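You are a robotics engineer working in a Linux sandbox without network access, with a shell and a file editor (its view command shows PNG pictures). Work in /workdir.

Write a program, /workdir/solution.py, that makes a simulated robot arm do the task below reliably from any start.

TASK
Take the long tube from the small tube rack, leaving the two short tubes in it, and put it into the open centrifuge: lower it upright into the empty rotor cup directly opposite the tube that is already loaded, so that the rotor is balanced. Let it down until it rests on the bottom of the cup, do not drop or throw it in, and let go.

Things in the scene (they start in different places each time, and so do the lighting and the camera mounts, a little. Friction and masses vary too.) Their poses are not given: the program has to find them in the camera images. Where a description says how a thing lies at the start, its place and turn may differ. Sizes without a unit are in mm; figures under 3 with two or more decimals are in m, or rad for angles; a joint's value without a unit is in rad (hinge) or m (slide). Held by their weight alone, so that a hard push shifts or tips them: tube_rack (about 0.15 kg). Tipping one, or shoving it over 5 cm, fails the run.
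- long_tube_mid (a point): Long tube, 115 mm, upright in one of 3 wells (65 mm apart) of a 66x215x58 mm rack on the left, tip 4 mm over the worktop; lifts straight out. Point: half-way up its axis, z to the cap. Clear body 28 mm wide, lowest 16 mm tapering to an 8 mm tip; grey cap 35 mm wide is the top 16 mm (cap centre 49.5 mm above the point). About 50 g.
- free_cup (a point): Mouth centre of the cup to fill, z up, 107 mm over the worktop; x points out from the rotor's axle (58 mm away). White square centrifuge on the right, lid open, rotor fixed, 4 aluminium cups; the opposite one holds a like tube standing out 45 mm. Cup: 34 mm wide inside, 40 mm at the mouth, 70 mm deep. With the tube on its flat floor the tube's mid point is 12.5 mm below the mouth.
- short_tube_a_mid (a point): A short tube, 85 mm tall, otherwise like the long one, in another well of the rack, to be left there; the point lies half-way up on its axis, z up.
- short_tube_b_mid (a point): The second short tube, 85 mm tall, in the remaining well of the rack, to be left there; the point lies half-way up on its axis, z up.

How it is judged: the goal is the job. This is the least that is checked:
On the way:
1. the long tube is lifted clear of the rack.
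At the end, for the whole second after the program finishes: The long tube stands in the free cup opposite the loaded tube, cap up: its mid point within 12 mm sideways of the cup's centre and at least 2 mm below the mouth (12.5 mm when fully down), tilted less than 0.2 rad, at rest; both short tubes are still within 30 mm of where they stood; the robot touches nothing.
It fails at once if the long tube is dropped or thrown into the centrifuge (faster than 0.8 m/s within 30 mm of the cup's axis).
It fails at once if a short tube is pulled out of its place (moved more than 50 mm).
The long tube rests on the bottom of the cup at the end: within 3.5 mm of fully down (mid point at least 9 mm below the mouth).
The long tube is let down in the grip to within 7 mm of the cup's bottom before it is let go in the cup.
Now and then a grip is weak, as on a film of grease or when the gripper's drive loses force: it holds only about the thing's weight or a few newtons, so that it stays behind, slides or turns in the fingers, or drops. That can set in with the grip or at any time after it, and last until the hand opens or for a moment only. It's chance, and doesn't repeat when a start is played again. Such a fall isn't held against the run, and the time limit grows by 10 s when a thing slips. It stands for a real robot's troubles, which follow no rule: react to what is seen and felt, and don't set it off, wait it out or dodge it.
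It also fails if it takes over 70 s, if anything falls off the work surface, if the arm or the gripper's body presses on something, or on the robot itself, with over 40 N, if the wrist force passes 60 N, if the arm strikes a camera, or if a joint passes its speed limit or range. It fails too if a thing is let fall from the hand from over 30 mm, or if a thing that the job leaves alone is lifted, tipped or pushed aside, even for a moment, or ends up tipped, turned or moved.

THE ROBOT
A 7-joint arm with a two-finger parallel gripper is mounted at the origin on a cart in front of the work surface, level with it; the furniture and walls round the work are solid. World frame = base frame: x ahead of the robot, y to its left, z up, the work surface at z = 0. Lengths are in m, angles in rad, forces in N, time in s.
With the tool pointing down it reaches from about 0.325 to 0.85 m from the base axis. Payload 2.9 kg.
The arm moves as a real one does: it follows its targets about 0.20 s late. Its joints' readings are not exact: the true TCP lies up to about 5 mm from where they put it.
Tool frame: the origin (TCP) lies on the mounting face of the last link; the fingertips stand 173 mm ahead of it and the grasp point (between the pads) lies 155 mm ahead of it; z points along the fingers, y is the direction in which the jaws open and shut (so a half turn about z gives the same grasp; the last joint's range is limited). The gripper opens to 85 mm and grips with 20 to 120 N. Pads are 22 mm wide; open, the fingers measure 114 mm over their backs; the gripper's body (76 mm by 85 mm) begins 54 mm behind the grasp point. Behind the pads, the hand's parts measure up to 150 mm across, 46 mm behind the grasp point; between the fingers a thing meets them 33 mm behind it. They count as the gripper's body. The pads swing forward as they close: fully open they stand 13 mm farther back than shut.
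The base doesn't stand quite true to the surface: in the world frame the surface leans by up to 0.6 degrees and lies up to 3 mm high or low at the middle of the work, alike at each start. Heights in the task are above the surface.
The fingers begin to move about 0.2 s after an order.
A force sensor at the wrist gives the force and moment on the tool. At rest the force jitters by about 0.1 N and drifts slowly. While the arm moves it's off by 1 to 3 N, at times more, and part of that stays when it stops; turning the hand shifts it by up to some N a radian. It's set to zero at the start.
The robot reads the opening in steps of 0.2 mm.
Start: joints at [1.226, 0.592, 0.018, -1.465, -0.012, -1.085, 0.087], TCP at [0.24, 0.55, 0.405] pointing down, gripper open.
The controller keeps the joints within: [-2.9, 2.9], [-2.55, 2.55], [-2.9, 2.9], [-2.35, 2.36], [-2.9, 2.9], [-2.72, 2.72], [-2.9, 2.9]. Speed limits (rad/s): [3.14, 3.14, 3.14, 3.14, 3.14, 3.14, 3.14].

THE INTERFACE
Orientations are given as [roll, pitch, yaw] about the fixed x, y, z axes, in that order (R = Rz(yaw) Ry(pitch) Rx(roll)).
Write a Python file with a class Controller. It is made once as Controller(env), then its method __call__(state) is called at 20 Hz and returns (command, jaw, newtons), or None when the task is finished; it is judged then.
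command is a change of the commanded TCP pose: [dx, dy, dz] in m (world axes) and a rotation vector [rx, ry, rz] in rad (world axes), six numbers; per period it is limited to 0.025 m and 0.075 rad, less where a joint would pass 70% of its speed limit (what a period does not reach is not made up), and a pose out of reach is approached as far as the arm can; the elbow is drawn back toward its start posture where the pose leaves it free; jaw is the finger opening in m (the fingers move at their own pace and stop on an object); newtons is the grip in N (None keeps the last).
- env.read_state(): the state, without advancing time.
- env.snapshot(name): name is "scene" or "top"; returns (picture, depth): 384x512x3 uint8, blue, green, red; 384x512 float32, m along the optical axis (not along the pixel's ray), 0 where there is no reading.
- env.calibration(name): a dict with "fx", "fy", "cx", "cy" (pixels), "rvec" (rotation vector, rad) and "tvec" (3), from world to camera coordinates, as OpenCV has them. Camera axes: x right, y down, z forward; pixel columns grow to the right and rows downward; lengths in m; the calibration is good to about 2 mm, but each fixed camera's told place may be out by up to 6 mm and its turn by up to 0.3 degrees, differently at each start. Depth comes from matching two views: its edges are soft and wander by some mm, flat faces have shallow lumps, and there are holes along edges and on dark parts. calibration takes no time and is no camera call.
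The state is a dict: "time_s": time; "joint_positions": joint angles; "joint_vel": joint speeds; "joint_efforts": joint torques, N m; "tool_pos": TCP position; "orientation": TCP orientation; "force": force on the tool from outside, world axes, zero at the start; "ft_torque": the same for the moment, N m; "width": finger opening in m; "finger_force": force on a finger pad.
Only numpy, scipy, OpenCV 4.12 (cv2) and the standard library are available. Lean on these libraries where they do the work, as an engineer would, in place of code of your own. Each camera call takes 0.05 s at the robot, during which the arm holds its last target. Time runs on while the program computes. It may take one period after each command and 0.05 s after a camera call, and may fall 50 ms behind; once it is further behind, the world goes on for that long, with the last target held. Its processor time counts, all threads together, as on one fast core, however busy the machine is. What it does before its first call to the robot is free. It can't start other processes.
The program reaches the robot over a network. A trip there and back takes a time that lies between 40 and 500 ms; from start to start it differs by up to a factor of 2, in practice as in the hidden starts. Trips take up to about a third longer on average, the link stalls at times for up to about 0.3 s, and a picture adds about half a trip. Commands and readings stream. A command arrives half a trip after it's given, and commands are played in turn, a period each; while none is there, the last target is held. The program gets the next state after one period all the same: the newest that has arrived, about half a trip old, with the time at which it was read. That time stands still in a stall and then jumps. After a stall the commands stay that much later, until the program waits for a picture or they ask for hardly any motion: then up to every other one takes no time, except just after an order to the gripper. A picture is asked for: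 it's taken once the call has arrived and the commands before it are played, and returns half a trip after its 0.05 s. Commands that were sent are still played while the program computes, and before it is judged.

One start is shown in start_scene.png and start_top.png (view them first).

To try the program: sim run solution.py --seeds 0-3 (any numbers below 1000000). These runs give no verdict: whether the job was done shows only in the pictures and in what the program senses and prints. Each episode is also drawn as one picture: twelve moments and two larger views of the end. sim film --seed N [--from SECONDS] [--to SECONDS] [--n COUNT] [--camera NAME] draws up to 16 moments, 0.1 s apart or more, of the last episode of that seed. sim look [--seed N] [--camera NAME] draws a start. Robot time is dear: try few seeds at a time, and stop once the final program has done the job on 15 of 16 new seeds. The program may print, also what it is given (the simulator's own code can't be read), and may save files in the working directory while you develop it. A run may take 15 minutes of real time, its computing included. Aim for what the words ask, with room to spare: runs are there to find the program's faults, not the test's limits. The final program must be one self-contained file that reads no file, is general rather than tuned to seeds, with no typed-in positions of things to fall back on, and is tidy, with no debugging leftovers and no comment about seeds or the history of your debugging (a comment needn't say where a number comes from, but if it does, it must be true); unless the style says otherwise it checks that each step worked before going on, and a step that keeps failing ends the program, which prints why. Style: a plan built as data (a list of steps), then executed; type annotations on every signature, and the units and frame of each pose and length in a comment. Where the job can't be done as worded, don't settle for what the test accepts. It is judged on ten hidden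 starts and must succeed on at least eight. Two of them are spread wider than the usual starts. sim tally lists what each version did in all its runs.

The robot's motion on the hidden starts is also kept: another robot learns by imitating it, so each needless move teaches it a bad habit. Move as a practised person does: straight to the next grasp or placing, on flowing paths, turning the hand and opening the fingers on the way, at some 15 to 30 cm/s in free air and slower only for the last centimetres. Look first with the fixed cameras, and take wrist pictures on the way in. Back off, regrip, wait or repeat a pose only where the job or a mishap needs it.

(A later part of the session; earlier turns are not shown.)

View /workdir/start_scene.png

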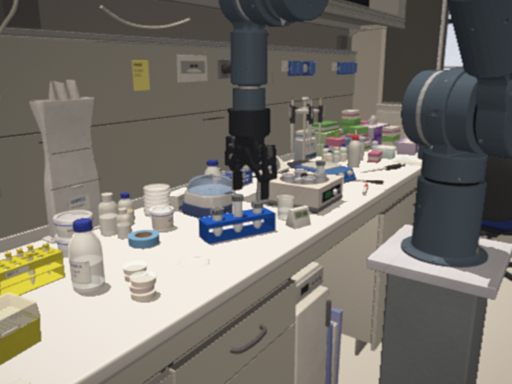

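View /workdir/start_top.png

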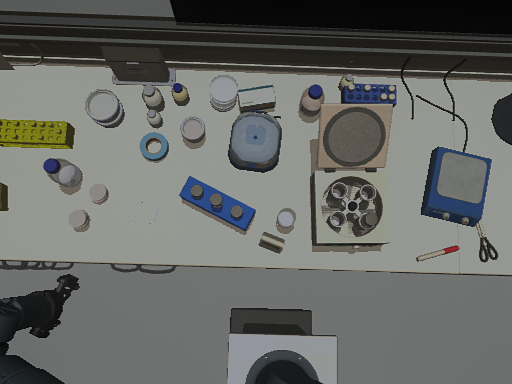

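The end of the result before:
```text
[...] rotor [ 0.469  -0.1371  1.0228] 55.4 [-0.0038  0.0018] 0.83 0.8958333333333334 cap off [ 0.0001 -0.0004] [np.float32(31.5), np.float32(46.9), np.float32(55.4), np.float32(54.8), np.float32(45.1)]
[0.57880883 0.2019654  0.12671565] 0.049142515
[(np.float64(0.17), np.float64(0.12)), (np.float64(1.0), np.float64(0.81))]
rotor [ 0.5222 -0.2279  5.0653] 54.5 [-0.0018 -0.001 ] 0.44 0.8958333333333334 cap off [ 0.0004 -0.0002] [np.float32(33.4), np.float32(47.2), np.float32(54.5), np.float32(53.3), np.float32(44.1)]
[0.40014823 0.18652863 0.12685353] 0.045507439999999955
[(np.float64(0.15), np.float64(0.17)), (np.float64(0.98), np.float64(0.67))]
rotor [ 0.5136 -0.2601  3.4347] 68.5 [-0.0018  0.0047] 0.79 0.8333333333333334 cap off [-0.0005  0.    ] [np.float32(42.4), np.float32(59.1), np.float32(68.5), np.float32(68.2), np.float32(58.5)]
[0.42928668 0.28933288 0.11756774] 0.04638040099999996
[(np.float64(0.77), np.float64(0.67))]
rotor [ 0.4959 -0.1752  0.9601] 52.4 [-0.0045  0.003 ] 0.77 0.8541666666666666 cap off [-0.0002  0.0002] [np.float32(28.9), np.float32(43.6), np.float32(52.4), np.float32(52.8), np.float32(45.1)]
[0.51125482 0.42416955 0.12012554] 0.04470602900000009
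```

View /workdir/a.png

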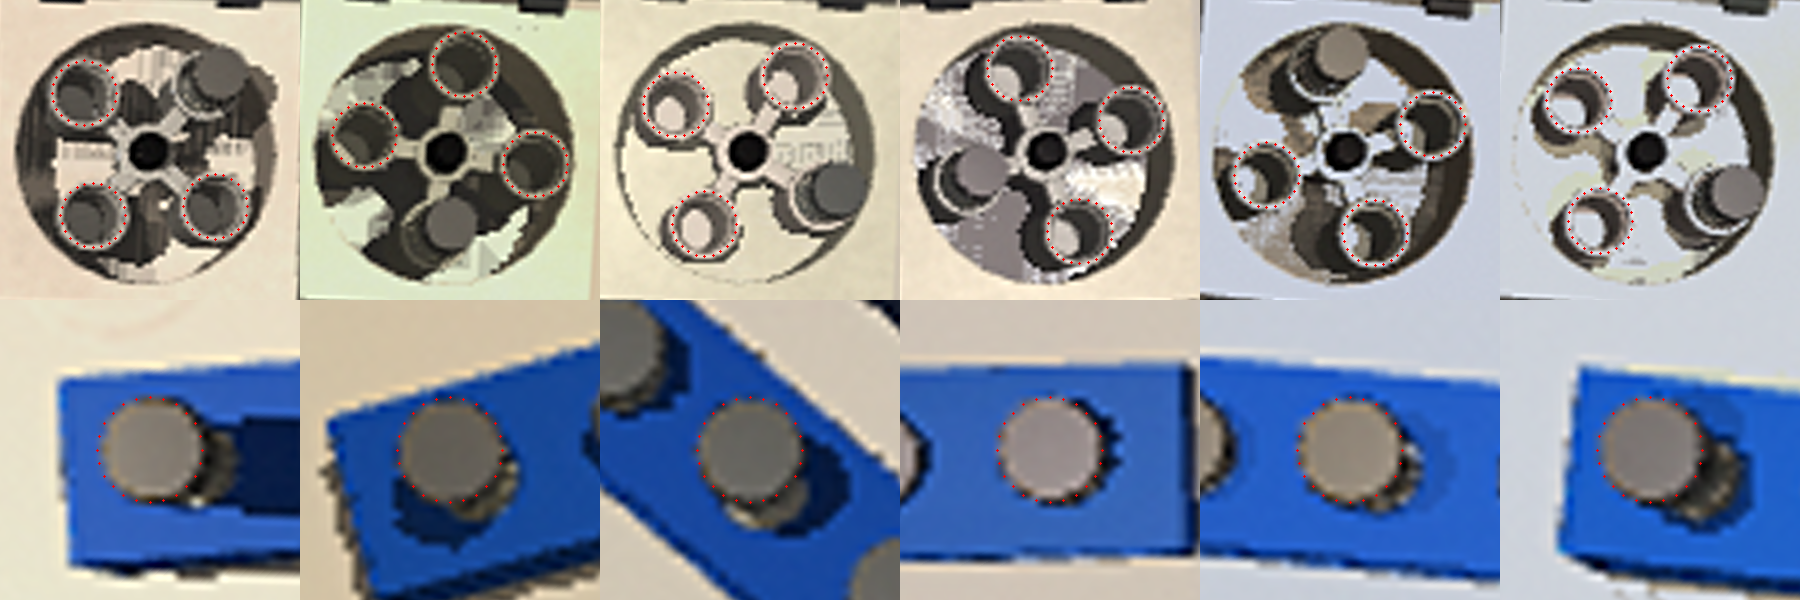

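```bash
cd /workdir; mkdir -p logs; sed '/^if __name__/,$d' percep.py > exp.py; cat >> exp.py <<'E'
import pickle,os,time
DT=.05
class Controller:
    def __init__(s,env):
        s.env=env;s.st=env.read_state();s.log=[];s.pics=[]
        s.pos=s.st['tool_pos'].copy();s.rot=Rotation.from_euler('xyz',s.st['orientation'])
        s.jaw=.085;s.N=30;s.tag='';s.g=s.run()
    def look(s,n):
        p=s.env.snapshot(n);s.pics.append((s.tag,n,p,s.env.calibration(n),s.env.read_state()));return View(*p,s.env.calibration(n))
    def glide(s,wps,rot=None,smooth=.3):
        pts=[s.pos]+[w for w,_ in wps];ts=np.r_[0,np.cumsum([max(np.linalg.norm(b-a)/v,1e-3) for a,b,(_,v) in zip(pts,pts[1:],wps)])]
        k=int(smooth/DT);t=np.arange(-k,ts[-1]/DT+k+1)*DT
        P=np.stack([np.interp(t,ts,np.array(pts)[:,i]) for i in range(3)]+[np.interp(t,ts[:2],[0,1])],-1)
        P=ndimage.convolve1d(P,np.hanning(2*k+1)/np.hanning(2*k+1).sum(),axis=0,mode='nearest')
        rv=((rot or s.rot)*s.rot.inv()).as_rotvec() if rot is not None else np.zeros(3)
        for d in np.diff(P,axis=0): yield np.r_[d[:3],rv*d[3]]
    def hold(s,t):
        for _ in range(int(t/DT)): yield np.zeros(6)
    def run(s):
        top=s.look('top');cap=find_racked(top);_,cups,lc=find_rotor(top);cup=cups[1].copy()
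        s.cap=cap.copy();s.cup=cup.copy()
        c=s.env.calibration('scene');eye=-Rotation.from_rotvec(c['rvec']).as_matrix().T@c['tvec']
        ray=cap-eye;yaw=np.arctan2(ray[1],ray[0])+np.pi
        R=Rotation.from_euler('xyz',[np.pi,0,yaw])
        g=np.r_[cap[:2],.111+.155]
        s.tag='hover';yield from s.glide([(g+UP*.06,.25),(g+UP*.03,.15)],R);yield from s.hold(.6)
        s.look('scene');s.look('top')
        s.tag='down';yield from s.glide([(g,.1)]);yield from s.hold(.6);s.look('scene')
        s.tag='close';s.jaw=0.;yield from s.hold(2.);s.look('scene')
        s.tag='carry';a=np.r_[cup[:2],.107+.107+.155]
        yield from s.glide([(g+UP*.17,.2),(np.r_[a[:2],g[2]+.17],.25),(a+UP*.01,.15)]);yield from s.hold(1.);s.look('scene')
        s.tag='insert';f0=s.st['force'].copy()
        while s.pos[2]>a[2]-.082 and s.st['force'][2]-f0[2]<6 and np.linalg.norm(s.st['force']-f0)<25:
            yield np.r_[0,0,-(.02 if s.pos[2]>a[2]-.06 else .008)*DT,0,0,0]
        s.tag='rest';yield from s.hold(1.5)
        s.tag='probe'
        yield from s.glide([(s.pos+UP*.008,.02)])
        for ax in(0,1):
            p0=s.pos.copy();e=np.r_[R.as_matrix()[:2,ax],0]
            for q in(p0+e*.006,p0-e*.006,p0): yield from s.glide([(q,.008)])
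        yield from s.glide([(s.pos-UP*.005,.02)])
        s.tag='open';s.jaw=.06;yield from s.hold(1.2)
        s.tag='away';yield from s.glide([(s.pos+UP*.06,.15)]);yield from s.hold(.5);s.look('scene');s.look('top')
    def __call__(s,st):
        s.st=st
        try: c=next(s.g)
        except StopIteration:
            pickle.dump(dict(log=s.log,pics=s.pics,cap=s.cap,cup=s.cup),open(f'logs/e{int(s.cap[1]*1e4)}.pkl','wb'));print(int(s.cap[1]*1e4));return None
        s.pos=s.pos+c[:3];s.rot=Rotation.from_rotvec(c[3:])*s.rot
        s.log.append((s.tag,st,s.pos.copy(),s.rot.as_rotvec()))
        return c,s.jaw,s.N
E
sim run exp.py --seeds 0-3; ls pics logs
```

```text
seed 0: ran (35.72 s, 0.07 s of it while the program computed)
  peaks (forces smoothed over 0.04 s; joint_speed as a share of its limit): {'wrist_N': 44.19, 'joint_speed': 0.31}
  printed:
    [(np.float64(0.15), np.float64(0.19)), (np.float64(0.92), np.float64(0.67))]
    rotor [ 0.469  -0.1371  1.0228] 55.4 [-0.0038  0.0018] 0.83 0.8958333333333334 cap off [ 0.0001 -0.0004] [np.float32(31.5), np.float32(46.9), np.float32(55.4), np.float32(54.8), np.float32(45.1)]
    2019
seed 1: ran (36.13 s, 0.07 s of it while the program computed)
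  peaks (forces smoothed over 0.04 s; joint_speed as a share of its limit): {'wrist_N': 31.6, 'joint_speed': 0.34}
  printed:
    [(np.float64(0.81), np.float64(0.73))]
    rotor [ 0.5786 -0.2     6.1181] 57.5 [0.001 0.003] 0.63 0.8541666666666666 cap off [ 0.0005 -0.0005] [np.float32(39.9), np.float32(52.2), np.float32(57.5), np.float32(54.5), np.float32(43.7)]
    2806
seed 2: ran (35.66 s, 0.06 s of it while the program computed)
  peaks (forces smoothed over 0.04 s; joint_speed as a share of its limit): {'wrist_N': 47.89, 'joint_speed': 0.45}
  printed:
    [(np.float64(0.15), np.float64(0.12)), (np.float64(0.81), np.float64(0.71))]
    rotor [ 0.4938 -0.1364  2.4264] 58.0 [-0.0013 -0.0013] 0.74 0.875 cap off [-0.      0.0002] [np.float32(33.3), np.float32(48.5), np.float32(58.0), np.float32(59.7), np.float32(53.3)]
    3909
seed 3: ran (38.25 s, 0.06 s of it while the program computed)
  peaks (forces smoothed over 0.04 s; joint_speed as a share of its limit): {'wrist_N': 43.96, 'joint_speed': 0.35}
  printed:
    [(np.float64(0.17), np.float64(0.12)), (np.float64(1.0), np.float64(0.81))]
    rotor [ 0.5222 -0.2279  5.0653] 54.5 [-0.0018 -0.001 ] 0.44 0.8958333333333334 cap off [ 0.0004 -0.0002] [np.float32(33.4), np.float32(47.2), np.float32(54.5), np.float32(53.3), np.float32(44.1)]
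    1865
seed 0 drawn, picture: /workdir/pics/film_10_0.png
seed 1 drawn, picture: /workdir/pics/film_10_1.png
seed 2 drawn, picture: /workdir/pics/film_10_2.png
seed 3 drawn, picture: /workdir/pics/film_10_3.png
4 run
logs:
e1865.pkl
e2019.pkl
e2806.pkl
e3909.pkl

pics:
film_10_0.png
film_10_1.png
film_10_2.png
film_10_3.png
```

```bash
cd /workdir; python3 -c "import matplotlib; print(matplotlib.__version__)"; cat > pl.py <<'E'
import pickle,sys,numpy as np
d=pickle.load(open(sys.argv[1],'rb'));k=int(sys.argv[2])
np.set_printoptions(precision=1,suppress=True,linewidth=200)
for tag,st,p,r in d['log'][::k]:
    print(f"{tag[:8]:8s}{st['time_s']:6.2f}",p*1e3,(st['tool_pos']-p)*1e3,st['force'],st['ft_torque']*100,round(st['width']*1e3,1),round(st['finger_force'],1), round(st['joint_positions'][6],2))
E
python3 pl.py logs/e2019.pkl 4
```

View /workdir/pics/film_10_0.png

```text
hover     0.00 [238.5 548.2 402.3] [0. 0. 0.] [0. 0. 0.] [-0.2 -0.1 -0.3] 85.5 0.0 0.09
hover     0.56 [244.8 541.8 400.9] [-6.3  6.4  1.5] [-0.4 -0.2 -0.1] [-1.4  0.5  0.3] 85.5 0.0 0.09
hover     0.72 [273.1 513.  394.5] [-34.6  35.2   7.8] [-0.2 -0.2 -0.1] [-0.2  0.8  0.7] 85.5 0.0 0.09
hover     0.95 [307.7 477.8 386.8] [-68.1  69.8  16.4] [-1.7  0.4 -0.6] [ 8.5  9.8 -0.6] 85.0 0.0 0.07
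hover     1.16 [342.4 442.5 379. ] [-80.1  83.8  21.1] [-0.7  1.  -0. ] [3.3 7.6 0.9] 85.0 0.0 -0.05
hover     1.36 [377.  407.3 371.2] [-80.6  84.8  22.4] [-1.6  2.8 -1.4] [-0.8  5.   0.9] 85.0 0.0 -0.22
hover     1.55 [411.6 372.1 363.5] [-83.8  88.   23.3] [-2.7  1.   0.4] [-2.3  6.7  0.6] 85.0 0.0 -0.39
hover     1.73 [446.2 336.9 355.7] [-89.4  93.9  24.5] [-2.3  1.3 -0. ] [-0.2 11.5  1.8] 85.0 0.0 -0.56
hover     1.95 [480.9 301.6 348. ] [-86.8  91.3  25. ] [-2.5 -0.2 -0.8] [-1.  14.8  0.5] 85.0 0.0 -0.76
hover     2.16 [515.5 266.4 340.2] [-85.3  90.   29.7] [-6.7 -0.4 -0.5] [-4.2 18.7  1.1] 85.0 0.0 -0.96
hover     2.33 [550.  231.3 332.4] [-92.1  95.   31.1] [-5.8  0.8  1.1] [-3.1 20.   0.7] 85.0 0.0 -1.12
hover     2.56 [574.9 206.  318.5] [-79.2  77.8  33.4] [-7.6 -1.6  1. ] [-6.1 24.6  0.9] 85.0 0.0 -1.33
hover     2.76 [578.8 202.  299.4] [-47.7  47.7  44.8] [-6.5 -0.2 -1.6] [-8.8 27.2  0.1] 85.0 0.0 -1.51
hover     2.96 [578.8 202.  296. ] [-16.3  16.4  38.1] [-8.2 -3.2  1.2] [-14.2  23.7   0. ] 85.0 0.0 -1.66
hover     3.16 [578.8 202.  296. ] [-4.   2.5 19.1] [-9.  -3.9 -0.7] [-16.8  25.8  -0.3] 85.0 0.0 -1.73
hover     3.36 [578.8 202.  296. ] [-0.3  4.1  4.6] [-9.1 -3.5 -0.7] [-9.7 30.5 -0.3] 85.0 0.0 -1.75
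hover     3.56 [578.8 202.  296. ] [ 3.  -1.5  3.8] [-8.5 -4.1 -0.1] [-14.7  27.1  -1. ] 85.0 0.0 -1.75
down      4.57 [578.8 202.  294.4] [1.8 1.7 4.1] [-8.9 -3.2  0. ] [-11.6  29.9  -0.7] 85.0 0.0 -1.77
down      4.77 [578.8 202.  281. ] [ 1.8  1.6 17.5] [-9.2 -3.4 -0.1] [-12.3  30.6  -1.6] 85.0 0.0 -1.77
down      4.96 [578.8 202.  267.6] [ 1.7  1.6 30.4] [-8.8 -3.1  0.3] [-10.9  29.6  -1.4] 85.0 0.0 -1.77
down      5.16 [578.8 202.  266. ] [ 2.6  2.  24.9] [-10.2  -4.1  -0.9] [-12.   30.7  -0.7] 85.0 0.0 -1.77
down      5.36 [578.8 202.  266. ] [ 4.3  2.8 10.8] [-9.  -3.   0.2] [-11.4  30.1  -0.6] 85.0 0.0 -1.77
down      5.58 [578.8 202.  266. ] [2.4 2.  3.2] [-9.  -3.3 -0.3] [-12.7  30.4   0.2] 85.0 0.0 -1.78
down      5.77 [578.8 202.  266. ] [2.  1.7 3.2] [-8.6 -3.4  0. ] [-11.6  29.1  -0.9] 85.0 0.0 -1.78
close     6.35 [578.8 202.  266. ] [0.1 1.  1.2] [-8.8 -3.1  0.1] [-11.1  29.6  -0.6] 85.0 0.0 -1.79
close     6.58 [578.8 202.  266. ] [1.  1.4 1.9] [-9.2 -3.4 -0.1] [-11.1  29.1  -0.4] 85.0 0.0 -1.79
close     6.78 [578.8 202.  266. ] [1.7 1.6 2.7] [-9.2 -3.1 -0. ] [-11.7  30.4  -0.2] 69.3 0.0 -1.79
close     6.98 [578.8 202.  266. ] [1.7 1.7 1.9] [-9.2 -3.1  0.2] [-11.6  30.1  -0.8] 39.6 0.0 -1.79
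close     7.18 [578.8 202.  266. ] [1.9 1.8 2.1] [-9.4 -3.  -0.4] [-12.3  30.   -1.1] 34.0 29.9 -1.8
close     7.38 [578.8 202.  266. ] [2.  1.8 2.3] [-8.7 -3.1 -0.7] [-11.9  30.2  -0.1] 34.0 29.9 -1.8
close     7.58 [578.8 202.  266. ] [2.1 1.8 2.4] [-8.7 -3.2 -0.7] [-12.3  29.5  -0.2] 34.0 29.9 -1.8
close     7.78 [578.8 202.  266. ] [2.1 1.8 2.4] [-8.8 -3.  -1. ] [-11.1  30.2  -0.1] 34.0 29.9 -1.8
close     7.98 [578.8 202.  266. ] [2.2 1.9 2.4] [-8.5 -3.1 -0.9] [-11.1  27.2  -0.4] 34.0 29.9 -1.81
close     8.18 [578.8 202.  266. ] [1.7 1.6 2.4] [-8.7 -3.1 -0.5] [-11.   29.5  -0.6] 34.0 29.9 -1.81
carry     8.78 [578.8 202.  269.3] [ 1.8  1.7 -0.9] [-8.5 -3.2 -0.6] [-11.5  29.4  -0.2] 34.0 29.9 -1.81
carry     8.99 [578.8 202.  296.2] [  1.4   1.5 -27.8] [-9.  -3.2 -0.3] [-12.7  30.2  -0.6] 34.0 29.9 -1.81
carry     9.18 [578.8 202.  336. ] [  1.3   1.4 -67.4] [-9.  -3.3 -0.5] [-11.6  29.6  -0.4] 34.0 29.9 -1.81
carry     9.38 [578.8 202.  376. ] [  0.    1.  -99.2] [-9.1 -3.7 -2. ] [-8.8 19.2 -1.4] 34.0 29.9 -1.81
carry     9.59 [578.5 200.7 414.9] [  2.2   2.6 -96. ] [-6.8 -3.8  0.7] [-11.3  27.4  -0.7] 34.0 30.0 -1.81
carry     9.79 [571.8 176.6 434.9] [  8.5  26.1 -76.3] [-9.6 -2.6 -0.4] [-11.3  29.9  -1.2] 34.0 30.0 -1.81
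carry     9.99 [558.9 129.6 436. ] [ 20.7  72.9 -37.3] [-10.   -1.3  -1.6] [-12.7  28.4  -1.9] 34.0 30.0 -1.81
carry    10.18 [545.7  81.4 436. ] [ 30.8 113.2  -7.7] [-10.5  -2.   -1. ] [-12.4  41.6  -0.6] 34.0 30.0 -1.83
carry    10.39 [532.4  33.2 436. ] [ 34.8 123.8   3.8] [-8.8 -2.8 -1.4] [-11.9  29.4  -0.4] 34.0 30.0 -1.9
carry    10.59 [519.2 -15.  436. ] [ 34.9 123.9   5.5] [-8.8 -3.1  0.3] [-11.   27.8  -0.7] 34.0 30.0 -1.98
carry    10.77 [506.3 -61.9 435.2] [ 36.4 128.8   6.6] [-10.3  -4.4   0.4] [-11.6  28.5  -0.6] 34.0 30.0 -2.06
carry    10.99 [499.6 -86.3 420.4] [28.4 98.9 21.6] [-9.2 -3.6 -1. ] [-11.9  29.   -0.6] 34.0 30.0 -2.17
carry    11.20 [499.2 -87.6 392.6] [15.3 50.5 49.3] [-10.7  -2.   -1.4] [-15.2  30.   -0.7] 34.0 30.0 -2.27
carry    11.39 [499.2 -87.6 379.6] [ 5.5 15.5 56.8] [-9.6 -4.4 -0.8] [-20.3  34.2   0. ] 34.0 30.0 -2.34
carry    11.59 [499.2 -87.6 379. ] [ 2.4  4.5 34.9] [-9.7 -3.  -0.6] [-14.7  32.   -0.3] 34.0 30.0 -2.37
carry    11.79 [499.2 -87.6 379. ] [2.1 3.3 9.4] [-9.3 -3.5 -1.3] [-10.3  28.4   0.2] 34.0 30.0 -2.38
carry    11.99 [499.2 -87.6 379. ] [1.9 1.9 3.8] [-8.6 -3.2 -0.6] [-12.5  28.5   0.2] 34.0 30.0 -2.38
carry    12.18 [499.2 -87.6 379. ] [1.8 1.8 3.4] [-8.8 -3.4 -0.7] [-12.1  29.1  -0.1] 34.0 30.0 -2.38
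carry    12.39 [499.2 -87.6 379. ] [1.8 1.7 3.1] [-9.  -3.  -0.6] [-13.   29.1  -0.8] 34.0 30.0 -2.38
insert   12.59 [499.2 -87.6 378. ] [1.8 1.7 3.1] [-8.9 -2.9 -0.7] [-12.5  28.5  -0.2] 34.0 30.0 -2.38
insert   13.21 [499.2 -87.6 374. ] [1.8 1.7 7.2] [-8.6 -3.2 -0.5] [-12.5  28.4  -0.3] 34.0 30.0 -2.38
insert   13.41 [499.2 -87.6 370. ] [ 1.6  1.6 10.9] [-8.6 -3.2 -0.6] [-11.7  28.5  -0.8] 34.0 30.0 -2.38
insert   13.61 [499.2 -87.6 366. ] [ 1.5  1.7 11.3] [-8.9 -3.1 -0.6] [-12.3  28.9  -0.6] 34.0 30.0 -2.38
insert   13.78 [499.2 -87.6 362. ] [ 1.6  1.7 12.2] [-8.9 -3.5 -0.2] [-13.2  29.7   0.2] 34.0 30.0 -2.38
insert   14.00 [499.2 -87.6 358. ] [ 1.7  1.7 12.3] [-9.2 -3.   0.2] [-14.7  30.3  -0.2] 34.0 30.0 -2.38
insert   14.20 [499.2 -87.6 354. ] [ 1.7  1.8 12.3] [-8.9 -3.1 -0.5] [-13.5  30.1  -0.7] 34.0 30.0 -2.38
insert   14.40 [499.2 -87.6 350. ] [ 1.6  1.1 12.4] [-8.6 -4.4 -0.6] [-17.   29.6  -0.2] 34.0 30.0 -2.38
insert   14.61 [499.2 -87.6 346. ] [ 1.6  1.1 12.2] [-8.9 -3.7 -0.3] [-13.7  28.8   0.1] 34.0 30.0 -2.38
insert   14.77 [499.2 -87.6 342. ] [ 1.6  1.  13.1] [-8.8 -3.  -0.1] [-12.2  29.3  -0.8] 34.0 30.0 -2.39
insert   15.01 [499.2 -87.6 338. ] [ 1.5  1.2 12.2] [-9.4 -3.5 -0.7] [-12.   29.6  -0.8] 34.0 30.0 -2.39
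insert   15.17 [499.2 -87.6 334. ] [ 1.6  1.1 13.1] [-9.6 -3.1 -0.3] [-15.5  30.2  -0.1] 34.0 30.0 -2.39
insert   15.39 [499.2 -87.6 330. ] [ 1.6  1.1 12.7] [-8.4 -4.3 -0.2] [-24.3  19.9   0. ] 34.0 30.0 -2.39
insert   15.61 [499.2 -87.6 326. ] [ 1.5  1.3 12.3] [-8.  -4.1 -0.3] [-30.2  13.2  -0.7] 34.0 30.0 -2.39
insert   15.82 [499.2 -87.6 322. ] [ 1.5  1.1 12.2] [-8.3 -3.8 -0.2] [-29.   14.4  -1.5] 34.0 30.0 -2.39
insert   16.01 [499.2 -87.6 318. ] [ 1.5  1.  12.3] [-8.5 -3.5  0.2] [-26.9  10.8  -0.1] 34.0 30.0 -2.39
insert   16.21 [499.2 -87.6 314. ] [ 1.4  0.8 12.2] [-8.3 -4.7 -0.6] [-34.9  14.8   0.4] 34.0 30.0 -2.39
insert   16.40 [499.2 -87.6 310. ] [ 1.7  1.3 12.3] [-8.9 -4.7 -0. ] [-37.9   9.6  -0.2] 34.0 30.0 -2.39
insert   16.59 [499.2 -87.6 307.8] [ 1.7  1.5 10.7] [-8.2 -4.5 -0.4] [-40.9   4.6  -0.5] 34.0 30.0 -2.39
insert   16.80 [499.2 -87.6 306.2] [1.8 1.6 8.7] [-7.6 -4.3  0.1] [-44.5   2.   -0.2] 34.0 30.0 -2.39
insert   16.99 [499.2 -87.6 304.6] [1.8 1.8 7.1] [-7.6 -5.1  0. ] [-50.1  -3.1  -0.3] 34.0 30.0 -2.4
insert   17.20 [499.2 -87.6 303. ] [1.8 1.8 6.8] [-7.5 -5.1  0. ] [-51.9  -2.8   0.2] 34.0 30.0 -2.4
insert   17.39 [499.2 -87.6 301.4] [1.8 1.8 6.8] [-7.4 -5.2  0.1] [-55.1  -4.7   0.3] 34.0 30.0 -2.4
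insert   17.61 [499.2 -87.6 299.8] [1.7 1.5 6.6] [-7.5 -4.2 -0.5] [-45.7  -8.6  -0. ] 34.0 30.0 -2.4
insert   17.80 [499.2 -87.6 298.2] [1.6 1.3 6.7] [-7.7 -4.5  0.3] [-50.   -2.1  -0.3] 34.0 30.0 -2.4
insert   18.01 [499.2 -87.6 296.6] [1.6 1.3 6.6] [-7.8 -4.7  0. ] [-51.   -3.7   0.3] 34.0 30.0 -2.4
insert   18.19 [499.2 -87.6 295. ] [1.6 1.3 6.8] [-7.8 -5.2 -0.1] [-52.   -4.6  -0.2] 34.0 30.0 -2.4
insert   18.40 [499.2 -87.6 293.4] [1.6 1.3 6.7] [-7.3 -5.   0.1] [-54.8  -6.    0.6] 34.0 30.0 -2.4
rest     18.61 [499.2 -87.6 293. ] [2.  1.  6.4] [-9.4 -4.3 15.3] [-44.1  45.3   0.1] 34.0 31.2 -2.4
rest     18.81 [499.2 -87.6 293. ] [2.5 0.6 6.2] [-10.4  -4.5  30.4] [-58.2  95.5   0.7] 34.0 32.3 -2.4
rest     19.01 [499.2 -87.6 293. ] [3.  0.3 6.1] [-11.6  -5.8  40.6] [-75.  131.3   1.7] 34.0 33.1 -2.4
rest     19.21 [499.2 -87.6 293. ] [3.  0.2 6. ] [-11.7  -5.9  41.9] [-78.  137.5   1.1] 34.0 33.2 -2.4
rest     19.41 [499.2 -87.6 293. ] [3.  0.2 6. ] [-11.8  -5.7  42.6] [-78.2 137.4   1. ] 34.0 33.3 -2.4
rest     19.61 [499.2 -87.6 293. ] [3.1 0.2 6. ] [-11.6  -5.7  42.8] [-78.  136.8   0.9] 34.0 33.3 -2.4
rest     19.81 [499.2 -87.6 293. ] [3.1 0.2 6. ] [-11.4  -5.7  43.1] [-77.9 138.2   1. ] 34.0 33.3 -2.4
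probe    20.01 [499.2 -87.6 293. ] [3.1 0.2 6. ] [-11.8  -5.7  43.4] [-77.5 136.4   1.9] 34.0 33.3 -2.4
probe    20.21 [499.2 -87.6 293.7] [3.1 0.2 5.3] [-11.6  -5.6  43.8] [-77.5 137.6   1.1] 34.0 33.3 -2.4
probe    20.40 [499.2 -87.6 297. ] [3.1 0.2 2. ] [-11.7  -5.8  44.1] [-77.4 137.7   1.2] 34.0 33.4 -2.4
probe    20.58 [499.2 -87.6 300.3] [ 3.1  0.2 -1.3] [-11.6  -5.6  44.2] [-76.3 137.3   1.6] 34.0 33.4 -2.4
probe    20.79 [499.2 -87.6 301. ] [ 3.1  0.2 -2. ] [-11.5  -5.9  44. ] [-77.4 137.1   1. ] 34.0 33.4 -2.4
probe    21.01 [499.2 -87.6 301. ] [ 3.1  0.2 -2. ] [-11.7  -5.7  44. ] [-77.  136.8   1.1] 34.0 33.4 -2.4
probe    21.18 [498.9 -87.2 301. ] [ 3.1  0.1 -2. ] [-10.2  -4.3  43.2] [-45.1  91.7   0.1] 34.0 33.3 -2.4
probe    21.41 [498.  -86.1 301. ] [ 4.  -1.1 -2. ] [-10.   -3.8  43.2] [-37.2  78.5   0.1] 34.0 33.2 -2.4
probe    21.61 [496.9 -84.8 301. ] [ 5.  -2.3 -2. ] [-9.9 -4.1 42.8] [-38.5  79.4   0.7] 34.0 33.2 -2.4
probe    21.80 [496.  -83.6 301. ] [ 5.8 -3.4 -1.9] [-9.7 -4.2 34.3] [-42.2  75.9   0.1] 34.0 32.6 -2.4
probe    22.01 [495.5 -83.  301. ] [ 6.  -3.8 -1.8] [-10.5  -5.   27.7] [-66.1  90.8   0.2] 34.0 32.1 -2.4
probe    22.15 [495.4 -83.  301. ] [ 5.5 -2.8 -1.8] [-8.6 -7.7 26.6] [-125.4   48.9    0.3] 34.0 32.1 -2.4
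probe    22.38 [495.5 -83.1 301. ] [ 4.7 -1.8 -1.7] [ -5.6 -12.1  22.1] [-209.9  -22.8    1.3] 34.0 31.7 -2.4
probe    22.61 [496.2 -83.9 301. ] [ 3.8 -0.6 -1.8] [ -5.7 -12.4  21.7] [-217.   -31.9    1.6] 34.0 31.7 -2.4
probe    22.81 [497.2 -85.1 301. ] [ 2.8  0.7 -1.8] [ -5.5 -12.8  21.6] [-222.4  -33.6    1. ] 34.0 31.7 -2.4
probe    23.01 [498.2 -86.4 301. ] [ 1.8  2.  -1.8] [ -5.3 -12.6  21.7] [-223.8  -34.1    2.2] 34.0 31.7 -2.4
probe    23.19 [499.2 -87.6 301. ] [ 0.8  3.2 -1.8] [ -5.2 -12.9  21.8] [-223.4  -33.8    2. ] 34.0 31.7 -2.4
probe    23.37 [500.2 -88.9 301. ] [-0.2  4.5 -1.8] [ -5.1 -12.7  21.8] [-222.8  -33.5    2.4] 34.0 31.7 -2.4
probe    23.61 [501.2 -90.1 301. ] [-1.2  5.7 -1.8] [ -5.3 -12.3  21.7] [-215.1  -29.5    0.7] 34.0 31.7 -2.4
probe    23.77 [502.2 -91.4 301. ] [-2.   6.6 -1.8] [-8.7 -7.5 18.9] [-125.8   34.4    1. ] 34.0 31.4 -2.4
probe    23.98 [502.9 -92.2 301. ] [-2.2  6.4 -1.6] [-8.6 -5.  11.2] [-63.5  23.2  -0.1] 34.0 30.8 -2.4
probe    24.06 [503.  -92.3 301. ] [-2.1  6.1 -1.5] [-8.4 -4.6  6.7] [-57.5  14.2   0.3] 34.0 30.5 -2.4
probe    24.41 [502.9 -92.2 301. ] [0.3 3.6 0.7] [-8.9 -3.2 -0.3] [-13.8  28.2   0.6] 34.0 30.0 -2.41
probe    24.60 [502.2 -91.4 301. ] [1.9 2.1 1.5] [-9.  -3.  -0.2] [-12.   29.7  -0.6] 34.0 30.0 -2.41
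probe    24.80 [501.2 -90.1 301. ] [3.3 0.3 1.9] [-9.2 -2.7 -0.4] [-11.5  30.3  -0.9] 34.0 30.0 -2.41
probe    25.01 [500.2 -88.9 301. ] [ 4.3 -0.9  1.9] [-9.6 -2.9 -0.4] [-10.6  30.1  -0.4] 34.0 30.0 -2.41
probe    25.21 [499.4 -87.9 301. ] [ 5.2 -2.1  2. ] [-9.1 -2.9 -0.4] [-11.3  29.5  -0.5] 34.0 30.0 -2.41
probe    25.41 [499.2 -87.6 301. ] [ 5.  -2.3  2. ] [-8.6 -2.7 -0.5] [-13.6  24.1  -0.8] 34.0 30.0 -2.4
probe    25.60 [499.2 -87.6 301. ] [2.1 0.1 0.6] [-7.2 -4.2 -0.3] [-25.  -11.6  -0.3] 34.0 30.0 -2.4
probe    25.80 [499.9 -87.1 301. ] [0.7 0.6 1.9] [-7.6 -5.3 -1. ] [-61.5 -19.8   0.8] 34.0 30.0 -2.4
probe    25.99 [501.1 -86.1 301. ] [-0.4 -0.3  2.4] [-8.1 -5.2 -0.6] [-59.3   2.8   0.9] 34.0 30.0 -2.4
probe    26.19 [502.3 -85.1 301. ] [-1.5 -1.1  2.4] [-8.2 -5.2 -0.5] [-61.    4.2   1.5] 34.0 30.0 -2.4
probe    26.41 [503.5 -84.2 301. ] [-2.5 -1.3  2.5] [-7.6 -5.9 -0.5] [-73.   -1.5   1.5] 34.0 30.0 -2.4
probe    26.60 [503.9 -83.9 301. ] [-2.9 -1.   2.5] [-8.5 -7.2  0.1] [-105.9   11.     2. ] 34.0 30.1 -2.4
probe    26.81 [503.9 -83.9 301. ] [-1.1 -0.8  3.5] [-13.2 -10.1  -2.1] [-177.9  131.8    4.7] 34.0 30.2 -2.39
probe    26.92 [503.7 -84.1 301. ] [-0.7 -0.5  3.6] [-14.2 -10.8  -2.1] [-201.4  162.4    5.1] 34.0 30.3 -2.39
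probe    27.21 [502.6 -84.9 301. ] [0.4 0.4 3.7] [-15.2 -11.4  -2.4] [-215.2  182.1    6.3] 34.0 30.3 -2.39
probe    27.39 [501.4 -85.9 301. ] [1.7 1.4 3.7] [-15.  -11.3  -2.6] [-215.   183.     5.2] 34.0 30.3 -2.39
probe    27.62 [500.1 -86.9 301. ] [2.9 2.4 3.7] [-15.  -11.3  -2.4] [-215.4  182.1    6.2] 34.0 30.3 -2.39
probe    27.80 [498.9 -87.9 301. ] [4.2 3.4 3.7] [-14.9 -11.4  -2.3] [-215.2  182.2    5.8] 34.0 30.3 -2.39
probe    28.00 [497.6 -88.9 301. ] [5.4 4.4 3.7] [-14.9 -11.4  -2.4] [-215.5  180.6    4.8] 34.0 30.3 -2.39
probe    28.18 [496.4 -89.9 301. ] [6.7 5.4 3.7] [-14.8 -11.4  -2.4] [-215.1  179.1    5.4] 34.0 30.3 -2.4
probe    28.39 [495.2 -90.9 301. ] [7.8 6.4 3.7] [-13.7 -11.   -0.3] [-201.8  149.2    3. ] 34.0 30.4 -2.4
probe    28.42 [494.6 -91.4 301. ] [8.3 7.  3.6] [-13.6 -10.6   0.8] [-194.3  133.2    3. ] 34.0 30.4 -2.4
probe    28.79 [494.5 -91.4 301. ] [7.3 7.4 2.9] [-8.  -8.4  0.8] [-139.7    8.6   -1.3] 34.0 30.5 -2.4
probe    28.99 [494.6 -91.3 301. ] [7.  7.  2.6] [-7.4 -7.6  0.5] [-115.7    1.1   -1.2] 34.0 30.4 -2.41
probe    29.21 [495.5 -90.6 301. ] [3.4 4.2 2.3] [-6.2 -5.9 -0.8] [-57.1 -47.1  -2. ] 34.0 30.4 -2.41
probe    29.40 [496.7 -89.6 301. ] [1.3 1.6 2.8] [-3.4 -2.8 -0.6] [   5.9 -121.5   -2.8] 34.0 30.5 -2.41
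probe    29.57 [498.  -88.6 301. ] [0.  0.3 2.8] [-2.6 -2.  -1.2] [  21.1 -133.7   -2.6] 34.0 30.5 -2.41
probe    29.80 [499.  -87.8 301. ] [-1.  -0.5  2.8] [-2.7 -2.  -1. ] [  19.4 -132.8   -2. ] 34.0 30.5 -2.41
probe    30.01 [499.2 -87.6 301. ] [-1.2 -0.7  2.8] [-2.4 -2.  -1. ] [  19.1 -132.8   -2.1] 34.0 30.5 -2.41
probe    30.15 [499.2 -87.6 301. ] [-1.2 -0.7  2.8] [-2.6 -2.2 -0.8] [  16.5 -132.1   -2.3] 34.0 30.5 -2.41
probe    30.41 [499.2 -87.6 299.7] [-1.2 -0.7  4.1] [-2.4 -2.2 -1. ] [  15.5 -131.2   -1.3] 34.0 30.5 -2.41
probe    30.61 [499.2 -87.6 296.7] [-1.2 -0.7  7.1] [-2.4 -2.2 -0.9] [  15.6 -130.7   -0.2] 34.0 30.6 -2.41
probe    30.80 [499.2 -87.6 296. ] [-1.3 -0.7  7.8] [-2.5 -2.2 -1.2] [  15.  -130.8   -1. ] 34.0 30.6 -2.41
open     31.01 [499.2 -87.6 296. ] [-1.2 -0.8  7.8] [-3.  -2.  -0.9] [  13.1 -119.9   -1.3] 34.0 30.6 -2.41
open     31.21 [499.2 -87.6 296. ] [-0.9 -1.   6.7] [-4.5 -2.5  1.1] [  5.7 -78.6  -0.4] 34.0 30.6 -2.41
open     31.41 [499.2 -87.6 296. ] [-0.2 -1.   3.6] [-4.2 -1.6  3.5] [ 28.  -91.1  -2.8] 34.0 30.9 -2.4
open     31.61 [499.2 -87.6 296. ] [-1.2 -0.6  2.5] [-9.3 -3.1  0.5] [-12.7  31.9  -0.4] 59.6 0.0 -2.4
open     31.81 [499.2 -87.6 296. ] [0.8 0.7 2.6] [-8.9 -3.   0.5] [-12.   29.3  -0.9] 59.9 0.0 -2.4
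open     31.99 [499.2 -87.6 296. ] [1.  1.  2.5] [-8.7 -3.3  0.3] [-12.   29.   -0.4] 59.9 0.0 -2.4
away     32.20 [499.2 -87.6 296.8] [1.1 1.1 1.7] [-8.8 -3.2  0.3] [-12.   28.9   0.1] 59.9 0.0 -2.4
away     32.38 [499.2 -87.6 311.8] [  1.2   1.1 -13.3] [-9.  -3.5  0.4] [-14.7  29.8  -0.5] 59.9 0.0 -2.4
away     32.59 [499.2 -87.6 340.2] [  1.8   1.7 -41.9] [-9.3 -3.7  0.2] [-13.2  31.1   0.5] 59.9 0.0 -2.4
away     32.81 [499.2 -87.6 355.2] [  3.    2.3 -54.3] [-8.7 -3.6 -0.7] [-14.   29.1  -0.2] 59.9 0.0 -2.4
away     33.02 [499.2 -87.6 356. ] [  3.4   4.2 -26.5] [-9.2 -3.7 -0.3] [-10.9  28.4  -0.1] 59.9 0.0 -2.4
away     33.20 [499.2 -87.6 356. ] [ 2.7  2.6 -3.3] [-8.1 -3.   0.9] [-13.8  30.4  -0.8] 59.9 0.0 -2.39
away     33.40 [499.2 -87.6 356. ] [1.8 2.1 1.2] [-8.9 -2.9  0.2] [-12.2  30.2  -0.1] 59.9 0.0 -2.39
Traceback (most recent call last):
  File "<string>", line 1, in <module>
    import matplotlib; print(matplotlib.__version__)
    ^^^^^^^^^^^^^^^^^
ModuleNotFoundError: No module named 'matplotlib'
```

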